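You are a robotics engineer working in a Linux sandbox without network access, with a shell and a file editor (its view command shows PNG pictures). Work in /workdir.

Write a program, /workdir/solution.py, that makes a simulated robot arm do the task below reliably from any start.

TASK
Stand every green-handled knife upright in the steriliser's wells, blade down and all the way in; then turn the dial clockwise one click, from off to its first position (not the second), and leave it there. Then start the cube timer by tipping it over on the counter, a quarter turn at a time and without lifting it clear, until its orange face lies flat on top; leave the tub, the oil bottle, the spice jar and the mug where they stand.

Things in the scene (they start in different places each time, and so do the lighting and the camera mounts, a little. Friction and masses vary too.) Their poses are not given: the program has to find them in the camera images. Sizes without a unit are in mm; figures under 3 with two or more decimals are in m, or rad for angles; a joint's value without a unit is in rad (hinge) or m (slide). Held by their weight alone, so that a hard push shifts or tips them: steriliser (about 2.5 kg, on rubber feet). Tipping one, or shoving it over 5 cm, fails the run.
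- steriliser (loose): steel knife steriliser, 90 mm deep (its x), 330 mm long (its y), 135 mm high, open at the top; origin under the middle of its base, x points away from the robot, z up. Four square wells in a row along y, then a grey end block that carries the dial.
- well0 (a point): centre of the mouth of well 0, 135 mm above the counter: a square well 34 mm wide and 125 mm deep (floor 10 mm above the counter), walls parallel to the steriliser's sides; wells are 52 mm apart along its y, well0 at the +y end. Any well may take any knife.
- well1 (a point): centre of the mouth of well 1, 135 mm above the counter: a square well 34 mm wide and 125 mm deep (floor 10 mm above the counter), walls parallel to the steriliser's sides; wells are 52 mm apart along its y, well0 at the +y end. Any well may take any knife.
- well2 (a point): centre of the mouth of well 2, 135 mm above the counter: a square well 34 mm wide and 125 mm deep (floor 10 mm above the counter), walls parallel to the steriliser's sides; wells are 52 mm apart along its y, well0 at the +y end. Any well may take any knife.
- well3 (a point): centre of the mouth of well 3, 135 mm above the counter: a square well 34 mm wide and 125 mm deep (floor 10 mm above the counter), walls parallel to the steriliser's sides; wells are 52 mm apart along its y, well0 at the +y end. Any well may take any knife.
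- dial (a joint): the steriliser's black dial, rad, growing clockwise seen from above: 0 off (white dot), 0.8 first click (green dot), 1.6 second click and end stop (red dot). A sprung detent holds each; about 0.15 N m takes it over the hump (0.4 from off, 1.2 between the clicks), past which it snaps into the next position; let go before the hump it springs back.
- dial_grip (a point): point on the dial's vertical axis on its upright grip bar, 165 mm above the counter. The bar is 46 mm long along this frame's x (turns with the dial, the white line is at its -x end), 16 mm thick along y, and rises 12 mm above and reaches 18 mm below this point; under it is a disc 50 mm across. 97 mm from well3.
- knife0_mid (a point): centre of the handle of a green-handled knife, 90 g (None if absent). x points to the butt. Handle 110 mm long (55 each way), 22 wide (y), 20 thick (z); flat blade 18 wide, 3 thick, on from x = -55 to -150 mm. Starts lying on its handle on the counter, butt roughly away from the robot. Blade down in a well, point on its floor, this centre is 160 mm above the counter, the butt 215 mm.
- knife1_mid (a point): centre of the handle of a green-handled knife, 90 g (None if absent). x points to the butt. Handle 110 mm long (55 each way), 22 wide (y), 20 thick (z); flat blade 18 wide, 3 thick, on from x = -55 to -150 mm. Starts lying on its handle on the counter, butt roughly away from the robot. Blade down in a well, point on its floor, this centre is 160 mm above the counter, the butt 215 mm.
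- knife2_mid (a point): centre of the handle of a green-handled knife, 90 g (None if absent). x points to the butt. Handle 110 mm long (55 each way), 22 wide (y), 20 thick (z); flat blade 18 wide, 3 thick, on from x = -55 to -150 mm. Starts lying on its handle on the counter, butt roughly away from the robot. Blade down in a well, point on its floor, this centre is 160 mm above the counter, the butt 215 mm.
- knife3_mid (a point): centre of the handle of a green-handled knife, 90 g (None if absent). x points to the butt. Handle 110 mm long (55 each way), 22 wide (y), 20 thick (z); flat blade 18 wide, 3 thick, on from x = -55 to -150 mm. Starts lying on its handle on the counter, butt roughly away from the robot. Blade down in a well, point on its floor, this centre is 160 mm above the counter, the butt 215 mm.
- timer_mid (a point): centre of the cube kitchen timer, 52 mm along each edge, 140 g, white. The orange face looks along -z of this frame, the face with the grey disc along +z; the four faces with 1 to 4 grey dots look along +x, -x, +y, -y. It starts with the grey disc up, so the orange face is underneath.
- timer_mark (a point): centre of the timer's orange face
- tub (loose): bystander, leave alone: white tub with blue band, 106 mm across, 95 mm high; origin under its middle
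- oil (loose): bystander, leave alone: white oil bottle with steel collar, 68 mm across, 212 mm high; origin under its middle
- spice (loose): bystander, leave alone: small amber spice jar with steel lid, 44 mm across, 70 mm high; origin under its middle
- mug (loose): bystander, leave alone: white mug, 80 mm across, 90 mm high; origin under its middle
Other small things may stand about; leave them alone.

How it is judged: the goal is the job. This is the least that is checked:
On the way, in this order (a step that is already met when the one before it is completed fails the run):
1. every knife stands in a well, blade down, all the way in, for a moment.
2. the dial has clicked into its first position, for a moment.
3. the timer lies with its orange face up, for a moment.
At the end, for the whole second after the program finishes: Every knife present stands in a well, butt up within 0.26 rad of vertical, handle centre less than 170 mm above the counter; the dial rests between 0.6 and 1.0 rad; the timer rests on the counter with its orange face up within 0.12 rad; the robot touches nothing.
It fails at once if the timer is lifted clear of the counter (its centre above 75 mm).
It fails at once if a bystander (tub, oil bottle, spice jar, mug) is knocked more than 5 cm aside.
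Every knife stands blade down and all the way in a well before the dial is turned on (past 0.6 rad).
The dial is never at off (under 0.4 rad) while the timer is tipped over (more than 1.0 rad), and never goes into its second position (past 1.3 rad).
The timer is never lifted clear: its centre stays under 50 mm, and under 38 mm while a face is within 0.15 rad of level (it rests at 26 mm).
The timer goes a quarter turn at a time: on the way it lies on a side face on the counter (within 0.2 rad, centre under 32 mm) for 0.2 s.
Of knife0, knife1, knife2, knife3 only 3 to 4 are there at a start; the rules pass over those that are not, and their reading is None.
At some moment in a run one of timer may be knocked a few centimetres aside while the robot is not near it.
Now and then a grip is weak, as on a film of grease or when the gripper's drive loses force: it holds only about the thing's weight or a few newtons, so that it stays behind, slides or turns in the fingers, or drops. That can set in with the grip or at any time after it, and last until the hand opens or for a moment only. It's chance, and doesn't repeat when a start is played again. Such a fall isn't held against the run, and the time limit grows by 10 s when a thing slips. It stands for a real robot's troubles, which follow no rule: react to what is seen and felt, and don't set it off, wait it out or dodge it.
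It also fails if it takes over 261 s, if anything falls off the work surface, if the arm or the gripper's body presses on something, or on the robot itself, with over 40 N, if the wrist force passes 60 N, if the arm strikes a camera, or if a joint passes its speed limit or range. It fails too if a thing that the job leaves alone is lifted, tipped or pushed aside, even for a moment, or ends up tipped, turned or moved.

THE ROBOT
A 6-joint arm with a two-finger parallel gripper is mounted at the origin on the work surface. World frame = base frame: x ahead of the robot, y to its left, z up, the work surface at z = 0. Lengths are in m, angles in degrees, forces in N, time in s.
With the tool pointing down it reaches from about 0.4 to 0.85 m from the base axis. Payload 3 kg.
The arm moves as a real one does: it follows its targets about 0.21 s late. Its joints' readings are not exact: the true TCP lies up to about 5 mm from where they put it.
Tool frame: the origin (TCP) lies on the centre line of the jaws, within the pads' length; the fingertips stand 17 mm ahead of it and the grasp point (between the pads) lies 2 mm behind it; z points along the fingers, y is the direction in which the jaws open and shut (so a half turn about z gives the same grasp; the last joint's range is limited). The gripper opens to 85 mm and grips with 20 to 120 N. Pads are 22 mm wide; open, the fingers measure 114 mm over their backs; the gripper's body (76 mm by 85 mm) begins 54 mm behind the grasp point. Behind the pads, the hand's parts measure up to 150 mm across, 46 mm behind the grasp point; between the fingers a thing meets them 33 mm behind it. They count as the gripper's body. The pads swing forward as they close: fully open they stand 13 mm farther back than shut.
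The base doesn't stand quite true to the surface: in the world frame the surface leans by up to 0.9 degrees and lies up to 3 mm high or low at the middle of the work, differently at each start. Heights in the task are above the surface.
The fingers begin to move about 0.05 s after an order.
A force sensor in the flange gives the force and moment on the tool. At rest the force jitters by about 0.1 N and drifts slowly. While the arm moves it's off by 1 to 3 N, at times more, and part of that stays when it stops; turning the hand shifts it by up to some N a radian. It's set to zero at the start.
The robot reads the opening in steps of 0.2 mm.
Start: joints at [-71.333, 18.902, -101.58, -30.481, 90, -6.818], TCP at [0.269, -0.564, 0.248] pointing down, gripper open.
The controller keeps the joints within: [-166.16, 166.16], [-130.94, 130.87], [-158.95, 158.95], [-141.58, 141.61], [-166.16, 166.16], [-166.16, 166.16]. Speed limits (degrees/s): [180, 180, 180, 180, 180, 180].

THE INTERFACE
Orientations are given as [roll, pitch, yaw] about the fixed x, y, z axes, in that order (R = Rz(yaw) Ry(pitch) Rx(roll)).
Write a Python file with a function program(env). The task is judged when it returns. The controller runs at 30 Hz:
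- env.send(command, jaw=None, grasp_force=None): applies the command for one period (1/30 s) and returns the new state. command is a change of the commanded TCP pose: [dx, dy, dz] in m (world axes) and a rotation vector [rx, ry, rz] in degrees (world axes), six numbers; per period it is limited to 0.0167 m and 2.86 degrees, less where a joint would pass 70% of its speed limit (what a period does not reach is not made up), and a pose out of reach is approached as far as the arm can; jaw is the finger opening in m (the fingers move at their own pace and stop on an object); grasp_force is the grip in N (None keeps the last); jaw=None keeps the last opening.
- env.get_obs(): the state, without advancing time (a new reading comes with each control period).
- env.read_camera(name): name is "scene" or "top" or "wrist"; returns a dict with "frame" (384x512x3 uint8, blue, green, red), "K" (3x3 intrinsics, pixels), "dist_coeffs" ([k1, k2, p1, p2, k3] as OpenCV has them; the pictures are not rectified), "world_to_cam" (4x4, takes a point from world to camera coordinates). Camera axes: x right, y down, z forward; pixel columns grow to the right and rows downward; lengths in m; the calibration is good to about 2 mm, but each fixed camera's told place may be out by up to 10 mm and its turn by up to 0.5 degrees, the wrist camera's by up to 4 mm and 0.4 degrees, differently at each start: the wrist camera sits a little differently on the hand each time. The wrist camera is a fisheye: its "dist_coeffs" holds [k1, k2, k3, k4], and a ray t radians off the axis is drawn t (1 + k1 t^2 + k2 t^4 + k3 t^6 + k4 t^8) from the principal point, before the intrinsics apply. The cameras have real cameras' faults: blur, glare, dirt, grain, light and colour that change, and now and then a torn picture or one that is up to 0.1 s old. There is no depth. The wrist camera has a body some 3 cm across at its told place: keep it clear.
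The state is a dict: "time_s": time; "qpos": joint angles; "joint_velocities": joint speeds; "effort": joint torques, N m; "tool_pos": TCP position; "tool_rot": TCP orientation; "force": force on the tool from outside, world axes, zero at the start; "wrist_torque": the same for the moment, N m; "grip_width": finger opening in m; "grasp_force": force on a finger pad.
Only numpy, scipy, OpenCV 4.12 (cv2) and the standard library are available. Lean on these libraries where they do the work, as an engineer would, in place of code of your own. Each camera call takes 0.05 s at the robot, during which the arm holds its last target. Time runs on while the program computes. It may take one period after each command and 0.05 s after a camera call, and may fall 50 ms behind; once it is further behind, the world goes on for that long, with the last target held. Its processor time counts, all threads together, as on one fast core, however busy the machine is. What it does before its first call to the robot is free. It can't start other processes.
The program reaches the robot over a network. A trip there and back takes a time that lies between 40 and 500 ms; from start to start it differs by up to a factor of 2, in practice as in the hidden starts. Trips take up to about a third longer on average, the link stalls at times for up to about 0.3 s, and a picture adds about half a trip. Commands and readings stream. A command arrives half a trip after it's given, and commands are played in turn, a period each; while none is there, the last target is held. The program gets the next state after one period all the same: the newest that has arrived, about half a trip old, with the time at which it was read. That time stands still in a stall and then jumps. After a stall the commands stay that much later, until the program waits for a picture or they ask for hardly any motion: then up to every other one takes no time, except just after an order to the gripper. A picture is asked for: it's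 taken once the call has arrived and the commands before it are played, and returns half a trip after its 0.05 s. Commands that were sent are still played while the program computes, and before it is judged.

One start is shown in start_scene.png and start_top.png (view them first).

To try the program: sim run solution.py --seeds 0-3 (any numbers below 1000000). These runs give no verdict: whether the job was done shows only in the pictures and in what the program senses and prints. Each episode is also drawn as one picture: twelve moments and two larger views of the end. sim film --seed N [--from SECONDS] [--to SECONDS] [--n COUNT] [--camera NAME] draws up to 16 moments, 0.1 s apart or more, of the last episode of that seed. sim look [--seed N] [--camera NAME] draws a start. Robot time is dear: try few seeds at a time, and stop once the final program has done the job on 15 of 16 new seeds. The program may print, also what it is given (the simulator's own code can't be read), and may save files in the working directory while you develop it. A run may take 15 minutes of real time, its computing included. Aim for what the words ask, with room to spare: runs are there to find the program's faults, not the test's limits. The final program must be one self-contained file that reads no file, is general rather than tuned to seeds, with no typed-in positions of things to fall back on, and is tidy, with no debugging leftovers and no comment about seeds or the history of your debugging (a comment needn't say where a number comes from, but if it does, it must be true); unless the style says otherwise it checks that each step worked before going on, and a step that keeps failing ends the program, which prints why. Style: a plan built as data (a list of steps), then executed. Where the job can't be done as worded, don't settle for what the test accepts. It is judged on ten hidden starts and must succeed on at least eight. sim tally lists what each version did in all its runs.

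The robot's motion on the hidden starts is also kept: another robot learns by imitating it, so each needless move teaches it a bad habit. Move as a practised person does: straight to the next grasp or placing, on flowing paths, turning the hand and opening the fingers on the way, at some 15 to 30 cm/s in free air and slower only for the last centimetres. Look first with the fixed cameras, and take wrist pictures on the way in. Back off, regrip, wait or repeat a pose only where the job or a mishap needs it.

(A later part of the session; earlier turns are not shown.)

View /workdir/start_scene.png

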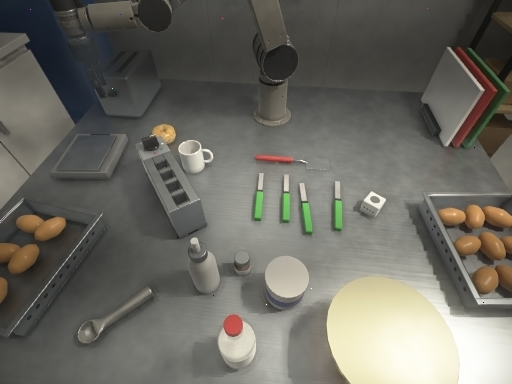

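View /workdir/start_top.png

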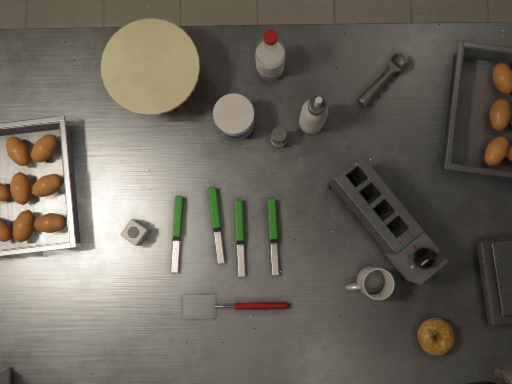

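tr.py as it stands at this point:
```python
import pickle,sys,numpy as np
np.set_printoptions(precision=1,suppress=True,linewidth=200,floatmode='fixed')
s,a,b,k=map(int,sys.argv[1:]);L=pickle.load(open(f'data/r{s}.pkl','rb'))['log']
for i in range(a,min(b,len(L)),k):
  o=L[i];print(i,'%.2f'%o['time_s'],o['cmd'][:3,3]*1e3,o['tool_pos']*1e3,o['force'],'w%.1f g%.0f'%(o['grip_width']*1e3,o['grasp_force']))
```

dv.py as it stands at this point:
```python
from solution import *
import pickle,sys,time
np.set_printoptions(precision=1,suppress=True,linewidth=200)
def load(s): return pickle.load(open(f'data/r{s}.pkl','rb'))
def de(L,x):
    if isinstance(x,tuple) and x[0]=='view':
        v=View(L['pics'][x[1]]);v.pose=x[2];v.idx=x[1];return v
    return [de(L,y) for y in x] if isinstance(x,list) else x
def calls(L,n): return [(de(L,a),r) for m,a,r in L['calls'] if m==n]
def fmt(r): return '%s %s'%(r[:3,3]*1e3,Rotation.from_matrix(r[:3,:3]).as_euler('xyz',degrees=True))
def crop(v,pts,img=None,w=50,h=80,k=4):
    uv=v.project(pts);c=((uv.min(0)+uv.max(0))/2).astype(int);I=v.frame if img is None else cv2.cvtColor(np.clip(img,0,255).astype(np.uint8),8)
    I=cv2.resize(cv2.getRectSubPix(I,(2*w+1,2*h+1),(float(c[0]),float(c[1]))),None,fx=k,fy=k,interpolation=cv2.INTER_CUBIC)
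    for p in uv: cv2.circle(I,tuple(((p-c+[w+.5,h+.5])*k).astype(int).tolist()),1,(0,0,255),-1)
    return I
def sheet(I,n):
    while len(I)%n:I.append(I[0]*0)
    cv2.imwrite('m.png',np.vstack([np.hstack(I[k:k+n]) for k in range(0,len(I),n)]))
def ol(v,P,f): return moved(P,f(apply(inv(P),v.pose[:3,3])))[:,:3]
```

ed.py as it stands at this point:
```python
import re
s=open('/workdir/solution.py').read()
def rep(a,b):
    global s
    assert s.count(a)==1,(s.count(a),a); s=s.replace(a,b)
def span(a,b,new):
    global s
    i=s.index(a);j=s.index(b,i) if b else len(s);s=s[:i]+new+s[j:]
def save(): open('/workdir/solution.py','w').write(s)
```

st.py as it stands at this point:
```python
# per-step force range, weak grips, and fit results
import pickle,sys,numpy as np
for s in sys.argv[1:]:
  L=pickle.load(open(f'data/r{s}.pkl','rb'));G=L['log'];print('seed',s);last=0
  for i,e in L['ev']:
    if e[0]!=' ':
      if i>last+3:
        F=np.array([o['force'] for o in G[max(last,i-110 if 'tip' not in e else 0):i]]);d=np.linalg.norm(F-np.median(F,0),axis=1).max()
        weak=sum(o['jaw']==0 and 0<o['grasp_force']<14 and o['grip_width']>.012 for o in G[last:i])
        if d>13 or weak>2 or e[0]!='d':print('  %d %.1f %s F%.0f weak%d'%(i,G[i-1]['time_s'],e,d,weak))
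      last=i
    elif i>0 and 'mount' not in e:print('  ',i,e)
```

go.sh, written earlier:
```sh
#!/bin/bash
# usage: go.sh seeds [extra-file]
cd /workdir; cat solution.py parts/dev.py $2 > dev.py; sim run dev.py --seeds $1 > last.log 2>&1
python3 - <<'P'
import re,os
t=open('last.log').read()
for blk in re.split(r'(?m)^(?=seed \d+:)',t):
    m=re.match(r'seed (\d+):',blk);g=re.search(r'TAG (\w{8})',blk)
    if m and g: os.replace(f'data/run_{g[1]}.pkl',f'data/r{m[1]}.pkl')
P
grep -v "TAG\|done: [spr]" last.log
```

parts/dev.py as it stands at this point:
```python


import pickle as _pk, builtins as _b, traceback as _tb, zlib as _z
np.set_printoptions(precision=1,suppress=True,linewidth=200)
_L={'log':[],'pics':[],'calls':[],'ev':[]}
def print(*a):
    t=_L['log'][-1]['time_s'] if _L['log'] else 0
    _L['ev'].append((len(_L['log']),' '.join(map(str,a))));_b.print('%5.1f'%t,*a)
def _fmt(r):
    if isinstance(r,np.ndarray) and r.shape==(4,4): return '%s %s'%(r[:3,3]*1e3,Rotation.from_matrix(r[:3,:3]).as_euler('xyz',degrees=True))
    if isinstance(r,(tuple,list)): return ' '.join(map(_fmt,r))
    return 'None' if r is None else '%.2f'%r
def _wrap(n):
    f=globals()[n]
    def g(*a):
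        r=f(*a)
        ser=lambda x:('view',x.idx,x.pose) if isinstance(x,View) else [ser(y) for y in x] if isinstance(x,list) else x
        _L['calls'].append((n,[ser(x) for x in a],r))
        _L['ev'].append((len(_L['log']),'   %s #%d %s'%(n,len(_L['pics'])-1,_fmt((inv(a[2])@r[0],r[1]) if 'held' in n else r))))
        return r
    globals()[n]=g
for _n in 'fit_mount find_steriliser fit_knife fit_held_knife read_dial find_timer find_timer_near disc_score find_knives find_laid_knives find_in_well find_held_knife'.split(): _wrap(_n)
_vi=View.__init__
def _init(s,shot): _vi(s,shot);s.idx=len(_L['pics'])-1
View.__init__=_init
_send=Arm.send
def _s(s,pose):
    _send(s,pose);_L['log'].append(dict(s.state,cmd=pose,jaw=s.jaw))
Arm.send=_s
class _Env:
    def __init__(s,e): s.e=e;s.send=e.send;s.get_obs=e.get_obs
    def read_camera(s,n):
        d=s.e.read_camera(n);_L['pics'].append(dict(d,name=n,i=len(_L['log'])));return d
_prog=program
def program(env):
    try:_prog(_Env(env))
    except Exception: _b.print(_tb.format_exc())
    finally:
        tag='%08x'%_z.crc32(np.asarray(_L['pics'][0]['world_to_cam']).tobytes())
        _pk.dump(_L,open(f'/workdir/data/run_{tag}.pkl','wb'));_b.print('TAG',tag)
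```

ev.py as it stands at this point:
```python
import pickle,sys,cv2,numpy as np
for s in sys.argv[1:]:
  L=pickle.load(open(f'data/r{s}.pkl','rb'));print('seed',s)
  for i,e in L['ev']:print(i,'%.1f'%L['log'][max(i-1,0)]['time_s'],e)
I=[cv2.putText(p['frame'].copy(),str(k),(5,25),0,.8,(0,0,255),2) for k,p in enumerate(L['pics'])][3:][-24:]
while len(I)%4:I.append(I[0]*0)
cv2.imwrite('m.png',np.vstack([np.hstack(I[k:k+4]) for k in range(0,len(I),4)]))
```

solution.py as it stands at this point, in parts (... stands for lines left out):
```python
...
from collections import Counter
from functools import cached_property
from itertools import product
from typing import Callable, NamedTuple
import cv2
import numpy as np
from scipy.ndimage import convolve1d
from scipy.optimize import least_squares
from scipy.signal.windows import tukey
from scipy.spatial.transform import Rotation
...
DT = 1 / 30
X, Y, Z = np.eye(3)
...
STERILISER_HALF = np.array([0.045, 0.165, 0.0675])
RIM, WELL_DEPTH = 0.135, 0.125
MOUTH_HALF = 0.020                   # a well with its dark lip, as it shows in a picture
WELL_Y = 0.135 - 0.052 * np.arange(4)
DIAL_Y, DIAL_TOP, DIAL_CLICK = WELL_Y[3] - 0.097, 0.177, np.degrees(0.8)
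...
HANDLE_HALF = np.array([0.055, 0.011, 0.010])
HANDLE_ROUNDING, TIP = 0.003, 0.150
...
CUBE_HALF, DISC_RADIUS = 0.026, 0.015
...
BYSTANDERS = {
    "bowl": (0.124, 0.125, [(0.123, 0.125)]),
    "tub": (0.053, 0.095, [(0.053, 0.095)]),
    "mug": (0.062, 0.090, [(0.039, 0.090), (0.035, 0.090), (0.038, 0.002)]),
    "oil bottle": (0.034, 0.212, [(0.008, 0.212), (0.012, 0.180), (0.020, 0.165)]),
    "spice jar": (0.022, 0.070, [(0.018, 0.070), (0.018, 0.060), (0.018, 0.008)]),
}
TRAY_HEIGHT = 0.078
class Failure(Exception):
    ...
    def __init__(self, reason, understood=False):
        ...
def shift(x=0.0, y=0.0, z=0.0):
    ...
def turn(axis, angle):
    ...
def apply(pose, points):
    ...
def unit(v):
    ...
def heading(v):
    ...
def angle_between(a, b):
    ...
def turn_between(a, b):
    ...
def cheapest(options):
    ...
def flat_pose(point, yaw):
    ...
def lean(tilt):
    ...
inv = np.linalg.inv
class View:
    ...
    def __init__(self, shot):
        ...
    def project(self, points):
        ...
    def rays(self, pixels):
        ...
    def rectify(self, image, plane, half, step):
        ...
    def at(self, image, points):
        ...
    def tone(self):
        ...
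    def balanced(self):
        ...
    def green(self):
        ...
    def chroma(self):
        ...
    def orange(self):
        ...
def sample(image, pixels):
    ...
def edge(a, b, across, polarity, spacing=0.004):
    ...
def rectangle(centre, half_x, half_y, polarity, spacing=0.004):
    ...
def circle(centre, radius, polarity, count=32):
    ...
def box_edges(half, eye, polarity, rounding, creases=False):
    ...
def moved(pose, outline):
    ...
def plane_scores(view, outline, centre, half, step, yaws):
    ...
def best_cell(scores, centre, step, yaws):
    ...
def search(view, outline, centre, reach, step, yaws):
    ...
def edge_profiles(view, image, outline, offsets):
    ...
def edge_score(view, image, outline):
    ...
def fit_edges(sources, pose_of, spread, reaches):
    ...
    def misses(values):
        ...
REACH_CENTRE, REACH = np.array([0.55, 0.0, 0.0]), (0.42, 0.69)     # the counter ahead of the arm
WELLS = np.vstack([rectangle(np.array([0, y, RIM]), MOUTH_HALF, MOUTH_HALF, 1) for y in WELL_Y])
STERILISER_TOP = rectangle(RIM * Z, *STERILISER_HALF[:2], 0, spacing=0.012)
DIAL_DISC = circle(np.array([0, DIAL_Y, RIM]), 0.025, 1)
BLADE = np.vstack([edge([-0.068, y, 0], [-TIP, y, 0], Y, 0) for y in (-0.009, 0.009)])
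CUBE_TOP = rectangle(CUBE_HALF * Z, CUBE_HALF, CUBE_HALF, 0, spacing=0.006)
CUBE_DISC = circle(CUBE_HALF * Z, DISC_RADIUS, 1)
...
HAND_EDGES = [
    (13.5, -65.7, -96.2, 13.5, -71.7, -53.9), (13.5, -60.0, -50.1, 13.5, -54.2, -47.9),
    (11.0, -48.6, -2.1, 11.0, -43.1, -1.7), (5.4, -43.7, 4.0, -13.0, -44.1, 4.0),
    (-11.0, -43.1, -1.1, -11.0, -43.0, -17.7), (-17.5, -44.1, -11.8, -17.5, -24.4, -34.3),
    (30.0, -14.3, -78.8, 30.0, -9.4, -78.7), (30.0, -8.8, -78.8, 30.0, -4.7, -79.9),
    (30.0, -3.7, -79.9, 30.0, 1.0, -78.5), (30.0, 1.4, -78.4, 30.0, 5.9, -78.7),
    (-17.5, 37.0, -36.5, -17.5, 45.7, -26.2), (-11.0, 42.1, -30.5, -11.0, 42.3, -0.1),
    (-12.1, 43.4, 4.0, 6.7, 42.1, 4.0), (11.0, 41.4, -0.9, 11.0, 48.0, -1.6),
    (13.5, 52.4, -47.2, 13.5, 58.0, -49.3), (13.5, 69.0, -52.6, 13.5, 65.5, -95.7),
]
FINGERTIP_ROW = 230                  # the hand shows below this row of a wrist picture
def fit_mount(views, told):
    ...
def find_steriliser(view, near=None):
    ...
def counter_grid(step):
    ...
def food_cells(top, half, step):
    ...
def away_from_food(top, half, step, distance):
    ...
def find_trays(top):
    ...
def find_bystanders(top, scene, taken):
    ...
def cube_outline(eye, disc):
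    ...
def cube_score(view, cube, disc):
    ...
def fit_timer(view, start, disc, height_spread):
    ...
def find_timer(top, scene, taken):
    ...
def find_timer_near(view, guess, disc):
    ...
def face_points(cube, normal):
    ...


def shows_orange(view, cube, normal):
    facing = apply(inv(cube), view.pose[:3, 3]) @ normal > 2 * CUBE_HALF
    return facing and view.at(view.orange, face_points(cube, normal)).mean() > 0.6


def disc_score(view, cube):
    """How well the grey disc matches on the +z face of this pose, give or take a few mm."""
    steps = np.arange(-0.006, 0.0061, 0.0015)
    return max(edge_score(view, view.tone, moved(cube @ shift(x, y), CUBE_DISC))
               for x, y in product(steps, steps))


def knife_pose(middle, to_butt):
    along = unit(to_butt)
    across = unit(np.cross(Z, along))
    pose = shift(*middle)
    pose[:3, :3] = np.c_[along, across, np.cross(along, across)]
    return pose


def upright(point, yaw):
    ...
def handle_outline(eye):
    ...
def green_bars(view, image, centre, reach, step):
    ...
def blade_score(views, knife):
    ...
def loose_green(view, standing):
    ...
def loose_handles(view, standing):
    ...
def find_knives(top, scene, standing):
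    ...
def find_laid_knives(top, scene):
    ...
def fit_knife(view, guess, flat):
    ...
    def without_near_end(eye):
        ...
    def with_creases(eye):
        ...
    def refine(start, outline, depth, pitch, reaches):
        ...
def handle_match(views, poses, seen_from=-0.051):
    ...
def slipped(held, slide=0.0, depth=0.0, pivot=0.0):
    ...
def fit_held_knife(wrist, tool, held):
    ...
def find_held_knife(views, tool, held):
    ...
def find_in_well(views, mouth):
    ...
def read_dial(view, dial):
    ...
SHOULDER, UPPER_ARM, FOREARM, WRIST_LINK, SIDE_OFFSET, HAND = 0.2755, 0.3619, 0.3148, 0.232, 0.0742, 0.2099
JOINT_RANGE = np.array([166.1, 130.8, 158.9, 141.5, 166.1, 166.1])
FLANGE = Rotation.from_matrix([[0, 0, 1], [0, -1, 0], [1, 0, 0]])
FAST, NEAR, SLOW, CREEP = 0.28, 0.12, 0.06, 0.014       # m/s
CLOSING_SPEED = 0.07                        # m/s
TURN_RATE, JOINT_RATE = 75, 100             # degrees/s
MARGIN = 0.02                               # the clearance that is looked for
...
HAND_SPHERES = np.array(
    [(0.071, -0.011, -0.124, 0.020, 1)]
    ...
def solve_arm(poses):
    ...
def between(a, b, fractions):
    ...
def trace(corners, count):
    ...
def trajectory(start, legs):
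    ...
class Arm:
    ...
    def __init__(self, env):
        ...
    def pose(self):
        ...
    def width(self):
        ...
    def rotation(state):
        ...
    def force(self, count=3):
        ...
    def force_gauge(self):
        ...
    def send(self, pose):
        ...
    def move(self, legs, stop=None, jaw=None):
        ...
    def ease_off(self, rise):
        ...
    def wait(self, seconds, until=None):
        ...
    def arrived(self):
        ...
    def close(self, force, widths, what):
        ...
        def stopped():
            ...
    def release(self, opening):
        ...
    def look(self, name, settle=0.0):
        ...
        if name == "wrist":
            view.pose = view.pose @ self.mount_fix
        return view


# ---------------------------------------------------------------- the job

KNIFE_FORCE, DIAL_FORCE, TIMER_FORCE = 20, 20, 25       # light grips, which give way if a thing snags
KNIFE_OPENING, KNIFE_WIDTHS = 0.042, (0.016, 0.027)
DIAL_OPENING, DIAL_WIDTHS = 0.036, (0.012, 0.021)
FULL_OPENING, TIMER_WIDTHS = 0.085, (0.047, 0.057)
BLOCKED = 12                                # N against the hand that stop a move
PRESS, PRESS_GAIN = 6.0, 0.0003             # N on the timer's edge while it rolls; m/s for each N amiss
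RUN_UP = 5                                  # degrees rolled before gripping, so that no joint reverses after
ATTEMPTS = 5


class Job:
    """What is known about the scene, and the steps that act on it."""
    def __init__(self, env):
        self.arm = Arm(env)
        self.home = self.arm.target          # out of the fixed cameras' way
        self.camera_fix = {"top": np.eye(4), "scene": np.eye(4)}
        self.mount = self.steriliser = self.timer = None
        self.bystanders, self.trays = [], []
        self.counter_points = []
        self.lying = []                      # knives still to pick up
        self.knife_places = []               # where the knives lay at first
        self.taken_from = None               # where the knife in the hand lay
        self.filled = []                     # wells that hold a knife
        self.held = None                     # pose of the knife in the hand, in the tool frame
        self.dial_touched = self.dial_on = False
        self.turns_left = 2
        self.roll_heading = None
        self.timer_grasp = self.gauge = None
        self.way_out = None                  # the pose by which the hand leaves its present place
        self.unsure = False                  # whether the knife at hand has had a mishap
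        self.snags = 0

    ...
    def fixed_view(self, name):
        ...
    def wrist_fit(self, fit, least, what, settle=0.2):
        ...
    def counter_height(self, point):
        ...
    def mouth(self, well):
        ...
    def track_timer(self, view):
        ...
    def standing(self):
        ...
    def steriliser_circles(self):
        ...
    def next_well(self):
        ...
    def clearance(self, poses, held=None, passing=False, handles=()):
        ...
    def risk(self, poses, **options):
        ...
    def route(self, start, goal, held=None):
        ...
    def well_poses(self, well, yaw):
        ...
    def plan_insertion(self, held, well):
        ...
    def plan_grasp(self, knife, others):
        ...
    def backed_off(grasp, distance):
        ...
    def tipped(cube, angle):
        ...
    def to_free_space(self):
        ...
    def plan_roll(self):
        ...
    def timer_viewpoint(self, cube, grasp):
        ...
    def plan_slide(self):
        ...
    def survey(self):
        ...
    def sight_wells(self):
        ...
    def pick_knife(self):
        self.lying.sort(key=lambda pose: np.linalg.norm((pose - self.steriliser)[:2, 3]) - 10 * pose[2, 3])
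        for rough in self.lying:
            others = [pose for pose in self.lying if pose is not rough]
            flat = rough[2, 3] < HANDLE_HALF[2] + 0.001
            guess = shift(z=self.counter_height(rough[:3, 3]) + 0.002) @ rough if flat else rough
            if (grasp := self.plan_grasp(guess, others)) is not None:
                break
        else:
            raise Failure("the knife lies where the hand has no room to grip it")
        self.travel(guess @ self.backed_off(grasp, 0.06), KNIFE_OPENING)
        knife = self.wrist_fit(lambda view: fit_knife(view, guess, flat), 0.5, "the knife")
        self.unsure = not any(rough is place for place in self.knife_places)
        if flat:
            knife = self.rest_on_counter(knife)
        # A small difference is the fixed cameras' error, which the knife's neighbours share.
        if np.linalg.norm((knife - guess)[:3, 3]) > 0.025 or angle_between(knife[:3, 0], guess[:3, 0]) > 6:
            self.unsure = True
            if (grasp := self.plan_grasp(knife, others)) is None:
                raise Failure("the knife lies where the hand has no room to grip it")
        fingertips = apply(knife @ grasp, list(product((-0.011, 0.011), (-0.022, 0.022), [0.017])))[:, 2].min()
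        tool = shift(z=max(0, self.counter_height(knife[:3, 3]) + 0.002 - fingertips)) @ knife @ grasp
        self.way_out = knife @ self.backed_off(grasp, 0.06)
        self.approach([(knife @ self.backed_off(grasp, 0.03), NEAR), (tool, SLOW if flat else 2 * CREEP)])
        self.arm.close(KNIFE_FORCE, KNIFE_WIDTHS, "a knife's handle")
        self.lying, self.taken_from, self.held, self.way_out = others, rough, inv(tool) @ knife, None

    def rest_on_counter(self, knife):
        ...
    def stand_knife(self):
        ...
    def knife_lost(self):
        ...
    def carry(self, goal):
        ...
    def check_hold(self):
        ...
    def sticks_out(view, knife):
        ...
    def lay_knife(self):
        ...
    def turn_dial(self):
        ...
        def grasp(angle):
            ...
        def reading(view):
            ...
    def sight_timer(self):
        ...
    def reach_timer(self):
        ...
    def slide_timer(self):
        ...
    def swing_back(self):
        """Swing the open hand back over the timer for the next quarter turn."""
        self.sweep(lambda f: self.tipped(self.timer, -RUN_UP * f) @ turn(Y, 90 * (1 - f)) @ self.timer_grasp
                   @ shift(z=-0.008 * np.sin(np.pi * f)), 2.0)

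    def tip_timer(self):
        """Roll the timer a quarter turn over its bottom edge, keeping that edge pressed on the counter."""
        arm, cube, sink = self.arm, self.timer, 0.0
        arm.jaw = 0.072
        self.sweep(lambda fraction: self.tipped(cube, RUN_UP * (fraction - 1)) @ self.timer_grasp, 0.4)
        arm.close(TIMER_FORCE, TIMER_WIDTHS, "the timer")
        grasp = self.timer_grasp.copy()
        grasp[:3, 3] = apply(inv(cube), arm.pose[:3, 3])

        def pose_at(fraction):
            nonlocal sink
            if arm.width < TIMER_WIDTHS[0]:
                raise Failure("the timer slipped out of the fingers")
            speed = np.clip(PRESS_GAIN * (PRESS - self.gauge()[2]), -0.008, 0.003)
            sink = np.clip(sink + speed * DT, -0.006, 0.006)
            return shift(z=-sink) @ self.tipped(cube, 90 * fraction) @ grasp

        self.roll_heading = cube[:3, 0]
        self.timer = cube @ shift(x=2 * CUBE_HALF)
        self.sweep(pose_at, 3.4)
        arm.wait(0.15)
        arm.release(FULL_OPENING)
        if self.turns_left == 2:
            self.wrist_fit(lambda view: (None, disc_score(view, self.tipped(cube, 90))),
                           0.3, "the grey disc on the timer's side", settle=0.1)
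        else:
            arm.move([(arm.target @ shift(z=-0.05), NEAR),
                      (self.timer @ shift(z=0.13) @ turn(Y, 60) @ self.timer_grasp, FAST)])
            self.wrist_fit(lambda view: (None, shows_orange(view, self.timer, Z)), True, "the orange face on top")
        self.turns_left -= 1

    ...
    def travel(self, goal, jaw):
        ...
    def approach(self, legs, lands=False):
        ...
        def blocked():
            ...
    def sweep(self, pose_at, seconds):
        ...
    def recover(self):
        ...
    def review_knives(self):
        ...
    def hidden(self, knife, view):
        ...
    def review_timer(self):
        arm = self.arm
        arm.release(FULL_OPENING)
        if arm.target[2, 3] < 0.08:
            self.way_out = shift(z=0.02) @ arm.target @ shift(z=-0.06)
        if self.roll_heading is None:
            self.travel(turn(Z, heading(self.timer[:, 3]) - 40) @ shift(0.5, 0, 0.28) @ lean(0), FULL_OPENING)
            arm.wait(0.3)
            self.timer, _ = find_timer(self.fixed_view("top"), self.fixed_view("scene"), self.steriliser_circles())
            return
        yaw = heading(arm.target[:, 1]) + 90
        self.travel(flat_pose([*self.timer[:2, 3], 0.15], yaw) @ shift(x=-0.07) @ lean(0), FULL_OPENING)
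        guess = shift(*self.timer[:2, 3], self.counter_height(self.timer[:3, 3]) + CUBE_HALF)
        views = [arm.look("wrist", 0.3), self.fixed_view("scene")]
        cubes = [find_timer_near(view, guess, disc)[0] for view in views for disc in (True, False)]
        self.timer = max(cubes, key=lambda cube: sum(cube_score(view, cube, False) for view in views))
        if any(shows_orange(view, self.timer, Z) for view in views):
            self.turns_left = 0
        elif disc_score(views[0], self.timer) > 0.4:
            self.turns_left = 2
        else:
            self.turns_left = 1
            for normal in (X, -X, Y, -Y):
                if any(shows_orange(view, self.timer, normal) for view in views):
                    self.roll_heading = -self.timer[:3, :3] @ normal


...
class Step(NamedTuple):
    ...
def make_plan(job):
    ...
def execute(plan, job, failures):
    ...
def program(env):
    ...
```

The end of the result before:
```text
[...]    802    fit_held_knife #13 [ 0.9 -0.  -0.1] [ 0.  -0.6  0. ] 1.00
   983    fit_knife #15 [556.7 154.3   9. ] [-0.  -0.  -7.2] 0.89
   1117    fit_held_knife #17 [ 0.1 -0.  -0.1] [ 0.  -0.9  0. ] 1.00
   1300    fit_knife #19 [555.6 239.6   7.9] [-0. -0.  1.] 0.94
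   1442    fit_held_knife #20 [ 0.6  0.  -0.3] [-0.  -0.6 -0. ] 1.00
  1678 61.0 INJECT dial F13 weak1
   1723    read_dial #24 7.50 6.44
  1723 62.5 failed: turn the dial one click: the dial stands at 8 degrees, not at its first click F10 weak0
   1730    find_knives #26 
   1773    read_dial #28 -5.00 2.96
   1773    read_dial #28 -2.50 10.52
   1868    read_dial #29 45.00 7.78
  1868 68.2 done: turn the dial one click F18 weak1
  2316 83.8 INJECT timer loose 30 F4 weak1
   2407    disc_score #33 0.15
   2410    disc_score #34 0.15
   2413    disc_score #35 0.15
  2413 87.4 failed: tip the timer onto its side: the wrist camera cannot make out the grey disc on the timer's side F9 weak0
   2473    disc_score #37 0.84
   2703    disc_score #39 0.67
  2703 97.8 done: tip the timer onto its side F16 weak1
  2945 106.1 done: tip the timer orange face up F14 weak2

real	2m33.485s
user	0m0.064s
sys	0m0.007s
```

```bash
cd /workdir; python3 tr.py 10 1545 1700 3; python3 -c "
from dv import *
I=[]
for s in (2,3,4,5,6,7,8,9,10,11):
  L=load(s)
  for a,r in calls(L,'disc_score'):
    if r>.3 and abs(a[1][2,2])<.1:
      v,P=a
      st=np.arange(-.012,.0121,.002);o=max(product(st,st[3:-3]),key=lambda o:edge_score(v,v.tone,moved(P@shift(0,o[1],o[0]),CUBE_DISC)))
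      Q,sh=fit_edges([(v,v.tone,lambda e:CUBE_DISC)],lambda p:P@shift(0,o[1]+p[1],o[0]+p[0]),[.005,.005],(4,2))
      print(s,np.array(o)*1e3,(inv(P)@Q)[:3,3]*1e3,sh);I.append(crop(v,ol(v,P,lambda e:cube_outline(e,True)),w=80,h=80,k=2))
sheet(I,5)"
```

View /workdir/m.png

```text
1545 55.17 [504.9 322.6  36.5] [504.3 322.2  33.5] [ 0.7 -3.3 -0.0] w72.0 g0
1548 55.27 [505.0 322.5  36.5] [503.3 325.3  32.7] [ 1.0 -2.0 -0.1] w72.0 g0
1551 55.37 [505.0 322.5  36.5] [503.9 325.6  34.8] [ 1.3 -2.3 -0.5] w67.0 g0
1554 55.47 [505.0 322.5  36.5] [504.3 324.5  35.8] [ 1.1 -2.4 -1.3] w60.0 g0
1557 55.57 [505.0 322.5  36.5] [504.6 323.6  36.4] [ 1.2 -2.1 -1.0] w52.9 g0
1560 55.67 [505.0 322.5  36.5] [504.8 323.1  36.7] [ 0.3 -1.9 -1.6] w51.8 g27
1563 55.77 [505.0 322.5  36.4] [504.9 322.7  36.8] [ 0.2 -2.0 -2.0] w51.6 g27
1566 55.87 [505.1 322.4  36.3] [505.0 322.4  36.9] [ 0.5 -1.7 -1.7] w51.6 g27
1569 55.97 [505.3 322.1  36.6] [505.1 322.4  36.9] [ 0.2 -1.9 -0.5] w51.6 g27
1572 56.07 [505.8 321.6  37.1] [505.2 322.3  37.0] [ 0.7 -1.3 -0.1] w51.6 g27
1575 56.17 [506.5 320.7  38.0] [505.4 322.0  37.1] [ 0.6 -1.7 -0.4] w51.6 g27
1578 56.27 [507.4 319.6  39.1] [505.8 321.5  37.6] [ 0.5 -1.8 -1.4] w51.6 g26
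1581 56.37 [508.6 318.1  40.4] [506.4 320.7  38.2] [ 0.6 -1.1 -1.5] w51.8 g24
1584 56.47 [509.9 316.4  41.7] [507.3 319.7  39.2] [-0.3 -1.0 -0.7] w51.8 g24
1587 56.57 [511.4 314.5  42.9] [508.3 318.3  40.2] [ 0.6 -0.6 -0.8] w51.8 g24
1590 56.67 [512.9 312.6  43.9] [509.6 316.7  41.4] [ 0.2 -1.5 -0.4] w51.8 g24
1593 56.77 [514.4 310.6  44.8] [511.1 315.0  42.8] [-0.6 -1.4 -0.3] w51.8 g24
1596 56.87 [516.0 308.6  45.5] [513.2 313.5  44.8] [ 0.4 -0.9 -2.4] w51.8 g24
1599 56.97 [517.6 306.5  46.1] [515.5 312.0  46.8] [-0.1 -0.9 -0.0] w51.8 g24
1602 57.07 [519.3 304.3  46.5] [517.2 310.1  47.7] [-0.4 -0.3 -0.5] w51.8 g25
1605 57.17 [521.0 302.2  46.7] [518.8 308.0  48.4] [-0.2  0.2  0.3] w51.8 g24
1608 57.27 [522.6 300.0  46.8] [520.3 305.8  48.7] [-0.2  0.1  1.0] w51.8 g24
1611 57.37 [524.3 297.8  46.7] [521.1 303.3  48.3] [0.6 0.2 1.0] w51.8 g24
1614 57.47 [526.0 295.6  46.5] [521.1 300.4  47.1] [0.5 0.2 1.1] w51.8 g24
1617 57.57 [527.7 293.5  46.3] [522.9 298.2  48.1] [-5.3 -1.2 25.3] w51.8 g28
1620 57.67 [529.4 291.3  46.4] [525.5 296.4  49.1] [-5.7 -2.7 33.3] w51.8 g28
1623 57.77 [531.0 289.2  46.7] [527.8 294.7  49.9] [-10.1  -3.2  43.7] w51.8 g30
1626 57.87 [532.6 287.1  46.7] [529.8 293.0  50.5] [-9.4 -2.4 47.4] w51.8 g30
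1629 57.97 [534.2 285.0  46.6] [532.0 291.0  51.2] [-12.0  -5.4  52.6] w51.8 g31
1632 58.07 [535.8 283.0  46.4] [534.1 289.0  51.8] [-3.6 -4.5 44.8] w51.8 g30
1635 58.17 [537.3 281.0  46.0] [536.3 286.9  52.2] [-5.7 -5.4 49.6] w51.8 g31
2 [-12.  -2.] [  0.   -1.6 -10.4] 1.0
3 [-2.  0.] [-0.   0.6 -3.3] 1.0
4 [-4.  0.] [ 0.   0.4 -0.6] 0.96875
5 [2. 0.] [ 0.  -0.3  0.9] 0.84375
6 [0. 0.] [ 0.  -0.8  0.5] 0.84375
7 [-12.   0.] [  0.   -0.7 -12.4] 1.0
8 [-2.  0.] [ 0.   0.3 -0.7] 1.0
9 [0. 0.] [0.  0.2 2.2] 0.96875
10 [6. 0.] [ 0.  -0.1  6.2] 1.0
11 [0. 0.] [0.  0.6 0.9] 1.0
```

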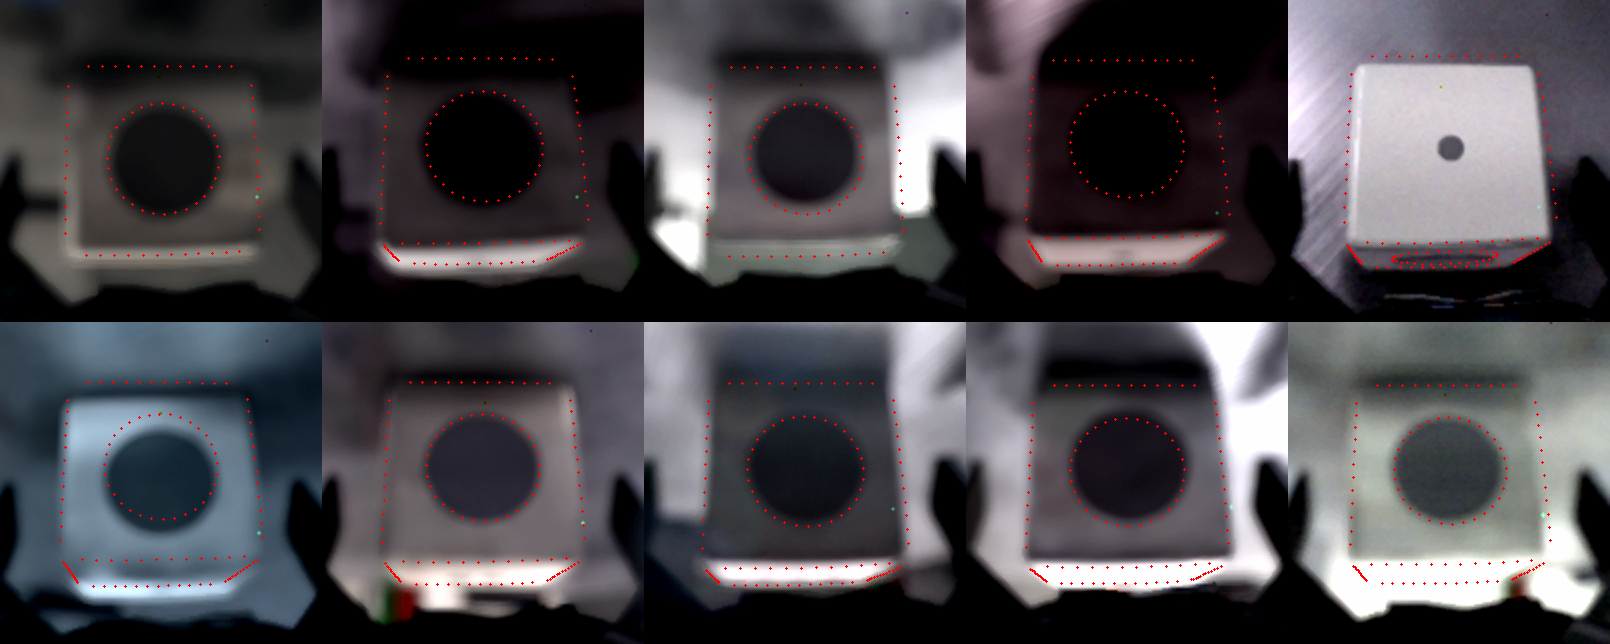

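```bash
cd /workdir; python3 - <<'E'
from ed import *
rep("= 20, 20, 25 ","= 20, 20, 21 ")
rep("""            speed = np.clip(PRESS_GAIN * (PRESS - self.gauge()[2]), -0.008, 0.003)
            sink = np.clip(sink + speed * DT, -0.006, 0.006)
""","""            force = self.gauge()
            if np.linalg.norm(force) > JAMMED:
                arm.jaw = FULL_OPENING
                arm.ease_off(0.005)
                raise Failure("the timer jams against the counter")
            sink = np.clip(sink + PRESS_GAIN * (PRESS - force[2]) * DT, -0.01, 0.006)
""")
rep("PRESS, PRESS_GAIN =","JAMMED = 34                                 # N at which the rolling timer is let go\nPRESS, PRESS_GAIN =")
span("def disc_score","def knife_pose",'''def match_disc(view, cube):
    """How far from the middle of this pose's +z face the grey disc matches best, and how well."""
    steps = np.arange(-0.006, 0.0061, 0.0015)
    score, offset = max((edge_score(view, view.tone, moved(cube @ shift(x, y), CUBE_DISC)), np.hypot(x, y))
                        for x, y in product(steps, steps))
    return offset, score


''')
rep("""            self.wrist_fit(lambda view: (None, disc_score(view, self.tipped(cube, 90))),
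                           0.3, "the grey disc on the timer's side", settle=0.1)
""","""            offset = self.wrist_fit(lambda view: match_disc(view, self.tipped(cube, 90)),
                                    0.3, "the grey disc on the timer's side", settle=0.1)
            self.unsure = offset > 0.0025
""")
rep("disc_score(views[0], self.timer) > 0.4","match_disc(views[0], self.timer)[1] > 0.4")
rep("""np.sin(np.pi * f)), 2.0)
""","""np.sin(np.pi * f)), 2.0)
        if self.unsure:
            view = self.arm.look("wrist", 0.2)
            self.timer = max((self.timer @ shift(x, y) for x, y in product(np.arange(-0.014, 0.0141, 0.001),
                                                                           np.arange(-0.003, 0.0031, 0.001))),
                             key=lambda cube: edge_score(view, view.tone, moved(cube, CUBE_TOP)))
""")
rep("whether the knife at hand","whether the thing at hand")
rep("self.unsure = not any(rough is place for place in self.knife_places)","""self.unsure = all(np.linalg.norm((rough - place)[:3, 3]) > 0.025 or turn_between(rough, place) > 5
                          for place in self.knife_places)""")
rep("""        self.lying, self.taken_from, self.held""","""        self.unsure |= self.arm.width < 2 * HANDLE_HALF[1] - 0.0015      # it lies on its side
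        self.lying, self.taken_from, self.held""")
save()
d=open('parts/dev.py').read().replace('disc_score','match_disc')
d=d.replace("class _Env","""_fg=Arm.force_gauge
def _g(s):
    s._g=_fg(s);return s._g
Arm.force_gauge=_g
class _Env""").replace("jaw=s.jaw))","jaw=s.jaw,g=s._g() if hasattr(s,'_g') else np.zeros(3)))")
open('parts/dev.py','w').write(d)
E
cat > roll.py <<'E'
import pickle,sys,numpy as np
for s in sys.argv[1:]:
  L=pickle.load(open(f'data/r{s}.pkl','rb'));G=L['log'];last=0
  for i,e in L['ev']:
    if e[0]!=' ':
      if 'tip the' in e: print(s,' '.join('%d'%round(o['g'][2]) for o in [o for o in G[last:i] if o['grasp_force']>5][::3]))
      last=i
E
time ./go.sh 12-19; python3 st.py 12 13 14 15 16 17 18 19| grep -v "fit_knife.* \(0.9\|1.0\)[0-9]$\|timer_near.* \(0.9\|1.0\)[0-9]$"; python3 roll.py $(seq 12 19)
```

```text
seed 12: ran (67.2 s, 0.88 s of it while the program computed)
  peaks (forces smoothed over 0.04 s; joint_speed as a share of its limit): {'wrist_N': 27.04, 'joint_speed': 0.56}
     65.7 the job is done
seed 13: ran (57.32 s, 0.72 s of it while the program computed)
  peaks (forces smoothed over 0.04 s; joint_speed as a share of its limit): {'wrist_N': 15.15, 'joint_speed': 0.55}
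     55.9 the job is done
seed 14: ran (65.03 s, 0.92 s of it while the program computed)
  peaks (forces smoothed over 0.04 s; joint_speed as a share of its limit): {'wrist_N': 15.44, 'joint_speed': 0.55}
     31.1 failed: stand knife 3 in a well: the knife slipped out of the fingers
     63.6 the job is done
seed 15: ran (67.36 s, 0.82 s of it while the program computed)
  peaks (forces smoothed over 0.04 s; joint_speed as a share of its limit): {'wrist_N': 23.57, 'joint_speed': 0.55}
     65.8 the job is done
seed 16: ran (69.58 s, 1.0 s of it while the program computed)
  peaks (forces smoothed over 0.04 s; joint_speed as a share of its limit): {'wrist_N': 19.4, 'joint_speed': 0.55}
     68.1 the job is done
seed 17: ran (64.93 s, 0.85 s of it while the program computed)
  peaks (forces smoothed over 0.04 s; joint_speed as a share of its limit): {'wrist_N': 10.37, 'joint_speed': 0.56}
     31.2 failed: stand knife 3 in a well: the knife slipped out of the fingers
     63.5 the job is done
seed 18: ran (64.16 s, 0.87 s of it while the program computed)
  peaks (forces smoothed over 0.04 s; joint_speed as a share of its limit): {'wrist_N': 23.14, 'joint_speed': 0.55}
      7.7 failed: stand knife 1 in a well: the knife slipped out of the fingers
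     62.7 the job is done
seed 19: ran (64.93 s, 0.74 s of it while the program computed)
  peaks (forces smoothed over 0.04 s; joint_speed as a share of its limit): {'wrist_N': 19.71, 'joint_speed': 0.55}
     63.4 the job is done
8 run
seed 12
   66    find_steriliser #3 [ 514.9 -282.5    6.5] [  0.    0.  -64.1] 0.88
   235    fit_held_knife #5 [ 0.4 -0.  -0.7] [-0.  -1.1  0. ] 1.00
   504    fit_held_knife #8 [-0.1 -0.  -0.3] [-0.  -0.2 -0. ] 1.00
   780    fit_held_knife #12 [-0.3 -0.  -0.4] [ 0.  -0.6  0. ] 1.00
   933    fit_knife #14 [548.7 247.9  12. ] [ 0.  -0.  -7.8] 0.86
   1076    fit_held_knife #15 [-2.3  0.  -0.3] [-0.  -0.6  0. ] 1.00
   1295    read_dial #19 45.00 4.58
  1295 47.0 done: turn the dial one click F20 weak1
   1407    find_timer_near #20 [449.1 415.   27.3] [ 0.   0.  44.9] 0.78
   1599    match_disc #21 0.00 0.76
  1841 65.7 done: tip the timer orange face up F27 weak1
seed 13
   69    find_steriliser #3 [ 554.2 -288.3    3.1] [  0.   0. -63.] 0.80
   249    fit_held_knife #5 [ 1.2  0.  -0.4] [ 0.  -0.4  0. ] 1.00
   521    fit_held_knife #9 [ 1.4  0.  -0.4] [-0.  -0.2 -0. ] 1.00
   814    fit_held_knife #12 [ 0.6 -0.  -0.4] [-0.  -0.3  0. ] 1.00
   1028    read_dial #16 47.50 6.15
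  1028 37.4 done: turn the dial one click F14 weak1
   1329    match_disc #18 0.00 0.69
  1329 47.7 done: tip the timer onto its side F17 weak1
  1570 55.9 done: tip the timer orange face up F17 weak0
seed 14
   67    find_steriliser #3 [ 557.2 -307.5    5.7] [  0.    0.  -58.3] 0.84
   239    fit_held_knife #5 [ 4. -0. -0.] [-0.  -4.9 -0. ] 1.00
   245    find_held_knife #7 [13.   0.  -2.7] [ 0. -6.  0.] 0.72
   245    fit_held_knife #7 [-8.4 -0.  -0.2] [ 0.   4.1 -0. ] 1.00
   616    fit_held_knife #11 [ 1.3  0.  -0.3] [-0.  -0.5  0. ] 1.00
  844 31.1 failed: stand knife 3 in a well: the knife slipped out of the fingers F5 weak11
   1023    fit_held_knife #15 [ 0.6  0.  -0.2] [-0.  -0.2 -0. ] 1.00
   1240    read_dial #19 50.00 9.07
  1240 45.0 done: turn the dial one click F14 weak1
   1539    match_disc #21 0.00 0.68
  1539 55.3 done: tip the timer onto its side F15 weak2
  1783 63.6 done: tip the timer orange face up F15 weak2
seed 15
   67    find_steriliser #3 [ 542.1 -289.5   -2. ] [  0.   0. -66.] 0.83
   235    fit_held_knife #5 [ 1.3 -0.  -0.1] [-0.  -0.6 -0. ] 1.00
   508    fit_held_knife #8 [ 2.1  0.  -0.3] [-0.  -0.1  0. ] 1.00
   786    fit_held_knife #12 [ 2.1  0.  -0.2] [-0. -0. -0.] 1.00
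   1079    fit_held_knife #15 [ 0.8  0.  -0.3] [ 0.  -0.4  0. ] 1.00
   1298    read_dial #19 47.50 5.30
  1298 47.3 done: turn the dial one click F17 weak1
   1407    find_timer_near #20 [429.2 364.8  27.7] [ 0.   0.  30.3] 0.84
   1598    match_disc #21 0.00 0.68
  1598 57.6 done: tip the timer onto its side F25 weak1
  1840 65.8 done: tip the timer orange face up F25 weak2
seed 16
   64    find_steriliser #3 [ 534.8 -303.6    9.3] [  0.    0.  -61.8] 0.84
   231    fit_held_knife #5 [ 0.6  0.  -0.3] [-0.  -0.3  0. ] 1.00
   493    fit_held_knife #8 [ 0.6 -0.  -0.3] [-0.  -0.2  0. ] 1.00
   769    fit_held_knife #12 [ 1.  -0.  -0.4] [ 0.  -0.3 -0. ] 1.00
   921    fit_knife #14 [560.8 232.6  17.3] [0.  0.  6.9] 0.89
   1062    fit_held_knife #15 [ 4.5  0.  -1.5] [-0. -4.  0.] 1.00
   1068    find_held_knife #17 [ 9.2 -0.  -5.2] [ 0. -6.  0.] 0.60
   1068    fit_held_knife #17 [-11.9  -0.    1. ] [-0.   2.3  0. ] 1.00
   1387    read_dial #21 45.00 12.84
  1387 49.8 done: turn the dial one click F15 weak1
   1497    find_timer_near #22 [459.9 378.2  30.8] [ 0.   0.  63.9] 0.82
   1687    match_disc #23 0.00 0.70
  1687 60.0 done: tip the timer onto its side F17 weak1
  1928 68.1 done: tip the timer orange face up F16 weak0
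seed 17
   65    find_steriliser #3 [ 550.6 -317.3    0.8] [  0.    0.  -61.6] 0.86
   122    fit_knife #4 [561.2  68.5  14.7] [-0.   0.  -9.6] 0.80
   246    fit_held_knife #5 [-0.4  0.  -0.3] [ 0.  -0.9  0. ] 1.00
   391    fit_knife #7 [529.6 169.2  16.9] [-0.   0.   1.7] 0.87
   523    fit_held_knife #9 [ 4.4  0.  -2. ] [ 0.  -5.8  0. ] 1.00
   529    find_held_knife #11 [ 0.8 -0.  -2. ] [ 0. -6.  0.] 0.67
   529    fit_held_knife #11 [ 3.6  0.  -0.4] [ 0. -0. -0.] 1.00
   785    fit_knife #13 [553.4 241.3  17. ] [ 0.   0.  -6.8] 0.83
  859 31.2 failed: stand knife 3 in a well: the knife slipped out of the fingers F8 weak10
   895    fit_knife #14 [552.2 239.   17.4] [ 0.   0.  -7.2] 0.88
   1035    fit_held_knife #15 [-0.1  0.  -0.4] [ 0.  -0.8  0. ] 1.00
   1250    read_dial #19 47.50 5.84
   1360    find_timer_near #20 [484.1 337.9  32.7] [ 0.   0.  71.8] 0.76
   1549    match_disc #21 0.00 0.62
seed 18
   66    find_steriliser #3 [ 522.6 -292.6    3.2] [  0.    0.  -65.5] 0.82
  188 7.7 failed: stand knife 1 in a well: the knife slipped out of the fingers F7 weak11
   343    fit_held_knife #6 [0.5 0.  0. ] [-0.  -0.3 -0. ] 1.00
   613    fit_held_knife #10 [ 2.  -0.  -1.6] [ 0.  -4.9 -0. ] 1.00
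   619    find_held_knife #12 [16.7  0.  -0.4] [ 0. -6.  0.] 0.73
   619    fit_held_knife #12 [-13.3  -0.    0.4] [-0.   0.5  0. ] 1.00
   1011    fit_held_knife #15 [-0.9 -0.   0.3] [0.  0.9 0. ] 1.00
   1224    read_dial #19 45.00 1.34
  1224 44.0 done: turn the dial one click F22 weak1
   1334    find_timer_near #20 [575.5 354.1  27.7] [ 0.  0. 17.] 0.89
   1523    match_disc #21 0.00 0.63
  1523 54.2 done: tip the timer onto its side F26 weak1
  1770 62.7 done: tip the timer orange face up F15 weak1
seed 19
   68    find_steriliser #3 [ 524.9 -285.7    1.1] [  0.   0. -66.] 0.87
   116    fit_knife #4 [540.4   2.3  12.3] [-0.   0.   0.3] 0.88
   238    fit_held_knife #5 [-1.6 -0.  -0.4] [-0.  -0.9 -0. ] 1.00
   382    fit_knife #7 [546.1 160.9  13.7] [-0.  -0.   2.1] 0.84
   514    fit_held_knife #9 [-1.4 -0.  -0.5] [ 0.  -0.9  0. ] 1.00
   665    fit_knife #11 [547.  237.5  14.6] [ 0.   0.  -1.6] 0.86
   803    fit_held_knife #12 [-1.5  0.  -0.5] [ 0. -1. -0.] 1.00
   1019    read_dial #16 47.50 6.38
  1019 37.4 done: turn the dial one click F19 weak1
   1157    find_timer_near #17 [546.9 399.9  29.9] [ 0.   0.  72.2] 0.88
   1332    find_timer_near #18 [519.5 306.6  28.8] [ 0.   0.  71.6] 0.86
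   1524    match_disc #19 0.01 0.43
12 0 -2 -2 -2 -1 0 0 -1 0 0 0 0 0 0 -2 -3 -2 -2 1 3 2 3 3 2 2 2 -2 -3 -2 -2 -2 -2 -2 -1 0 0 0 0
12 0 0 0 0 1 1 3 4 6 5 2 -2 0 1 4 7 12 20 24 27 26 22 19 18 16 13 9 0 -2 -2 -2 -1 -2 -2 -2 -3 -2 -2
13 1 -1 -1 -2 -1 -1 -1 -1 1 3 5 6 7 8 8 9 8 8 7 4 -1 -2 -1 -1 7 11 1 -1 -2 -2 -2 -1 -2 -2 -2 -1 8 13
13 0 -1 -1 -1 -1 -1 -1 0 2 3 4 5 7 6 6 5 1 -2 -2 -2 -1 6 14 13 13 11 4 -2 -2 -2 -1 -1 -2 -2 -2 -1 -2 0
14 1 0 1 2 3 4 5 7 8 8 9 9 10 11 10 10 9 6 -2 -2 -3 -2 -2 -3 -3 -3 -2 -2 -2 -2 -3 -2 -2 0 2 9 12 14
14 1 -1 -2 -2 -2 -2 -1 1 4 7 8 8 8 10 11 11 11 1 -2 -3 -2 -3 -3 -2 -2 -3 -3 -2 -2 -3 -2 -3 -2 1 5 10 12 13
15 0 -2 -2 -2 -2 -2 -2 -1 0 2 4 6 8 9 9 9 8 8 7 7 6 6 6 1 -2 -2 -2 -2 -2 -1 -2 -2 -2 -2 -2 4 15 21
15 0 -1 -2 -2 -2 -2 -2 0 2 5 9 10 12 13 14 15 15 14 12 9 -1 -2 -2 0 1 3 9 6 0 -2 -2 -2 -1 -2 -2 4 16 22
16 0 0 1 1 3 4 6 6 6 7 8 8 9 9 14 19 18 18 18 17 17 17 16 15 13 6 -2 -2 -2 -2 -2 -3 -2 -2 -2 -2 -2
16 0 1 2 2 3 4 5 6 5 4 4 4 4 4 14 17 16 17 15 14 13 11 10 8 3 -3 -2 -2 -3 -3 -3 -2 -2 -2 -2 -2 -2
17 0 1 2 3 4 5 6 7 7 8 8 8 9 10 10 10 9 8 8 3 -1 -1 -1 -2 -2 -2 -1 -1 -1 -1 -2 -2 -2 -2 -2 -2 0 7
17 0 -1 -1 -1 -1 -1 0 2 4 6 6 7 8 9 9 8 7 7 3 -2 -1 -2 -2 -2 -2 -2 -1 -1 -2 -2 -2 -1 -1 -2 -2 -2 1 7
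18 -1 -2 -3 -2 -2 -2 -1 0 1 3 4 5 6 6 7 8 8 9 9 9 9 6 -1 -3 -3 -3 -3 -4 -3 -2 -2 -2 -1 1 7 17 20
18 -1 -1 -2 -2 -2 -1 0 2 4 5 7 8 9 10 10 11 12 12 12 11 10 11 4 -3 -3 -2 -2 -2 -3 -3 -1 1 2 5 8 10 12
19 0 2 3 3 6 6 6 6 5 5 5 5 4 4 3 4 3 2 0 -1 0 0 -1 0 0 0 0 0 1 -1 -1 0 0 0 0 0 0 3
19 0 -1 -1 -1 -1 -1 -1 -1 -1 -1 -1 -1 -1 -1 -1 -1 -1 -1 -1 -1 -1 0 0 0 0 0 0 0 0 -1 0 -1 0 0 0 0 0 0

real	3m20.231s
user	0m0.053s
sys	0m0.014s
```

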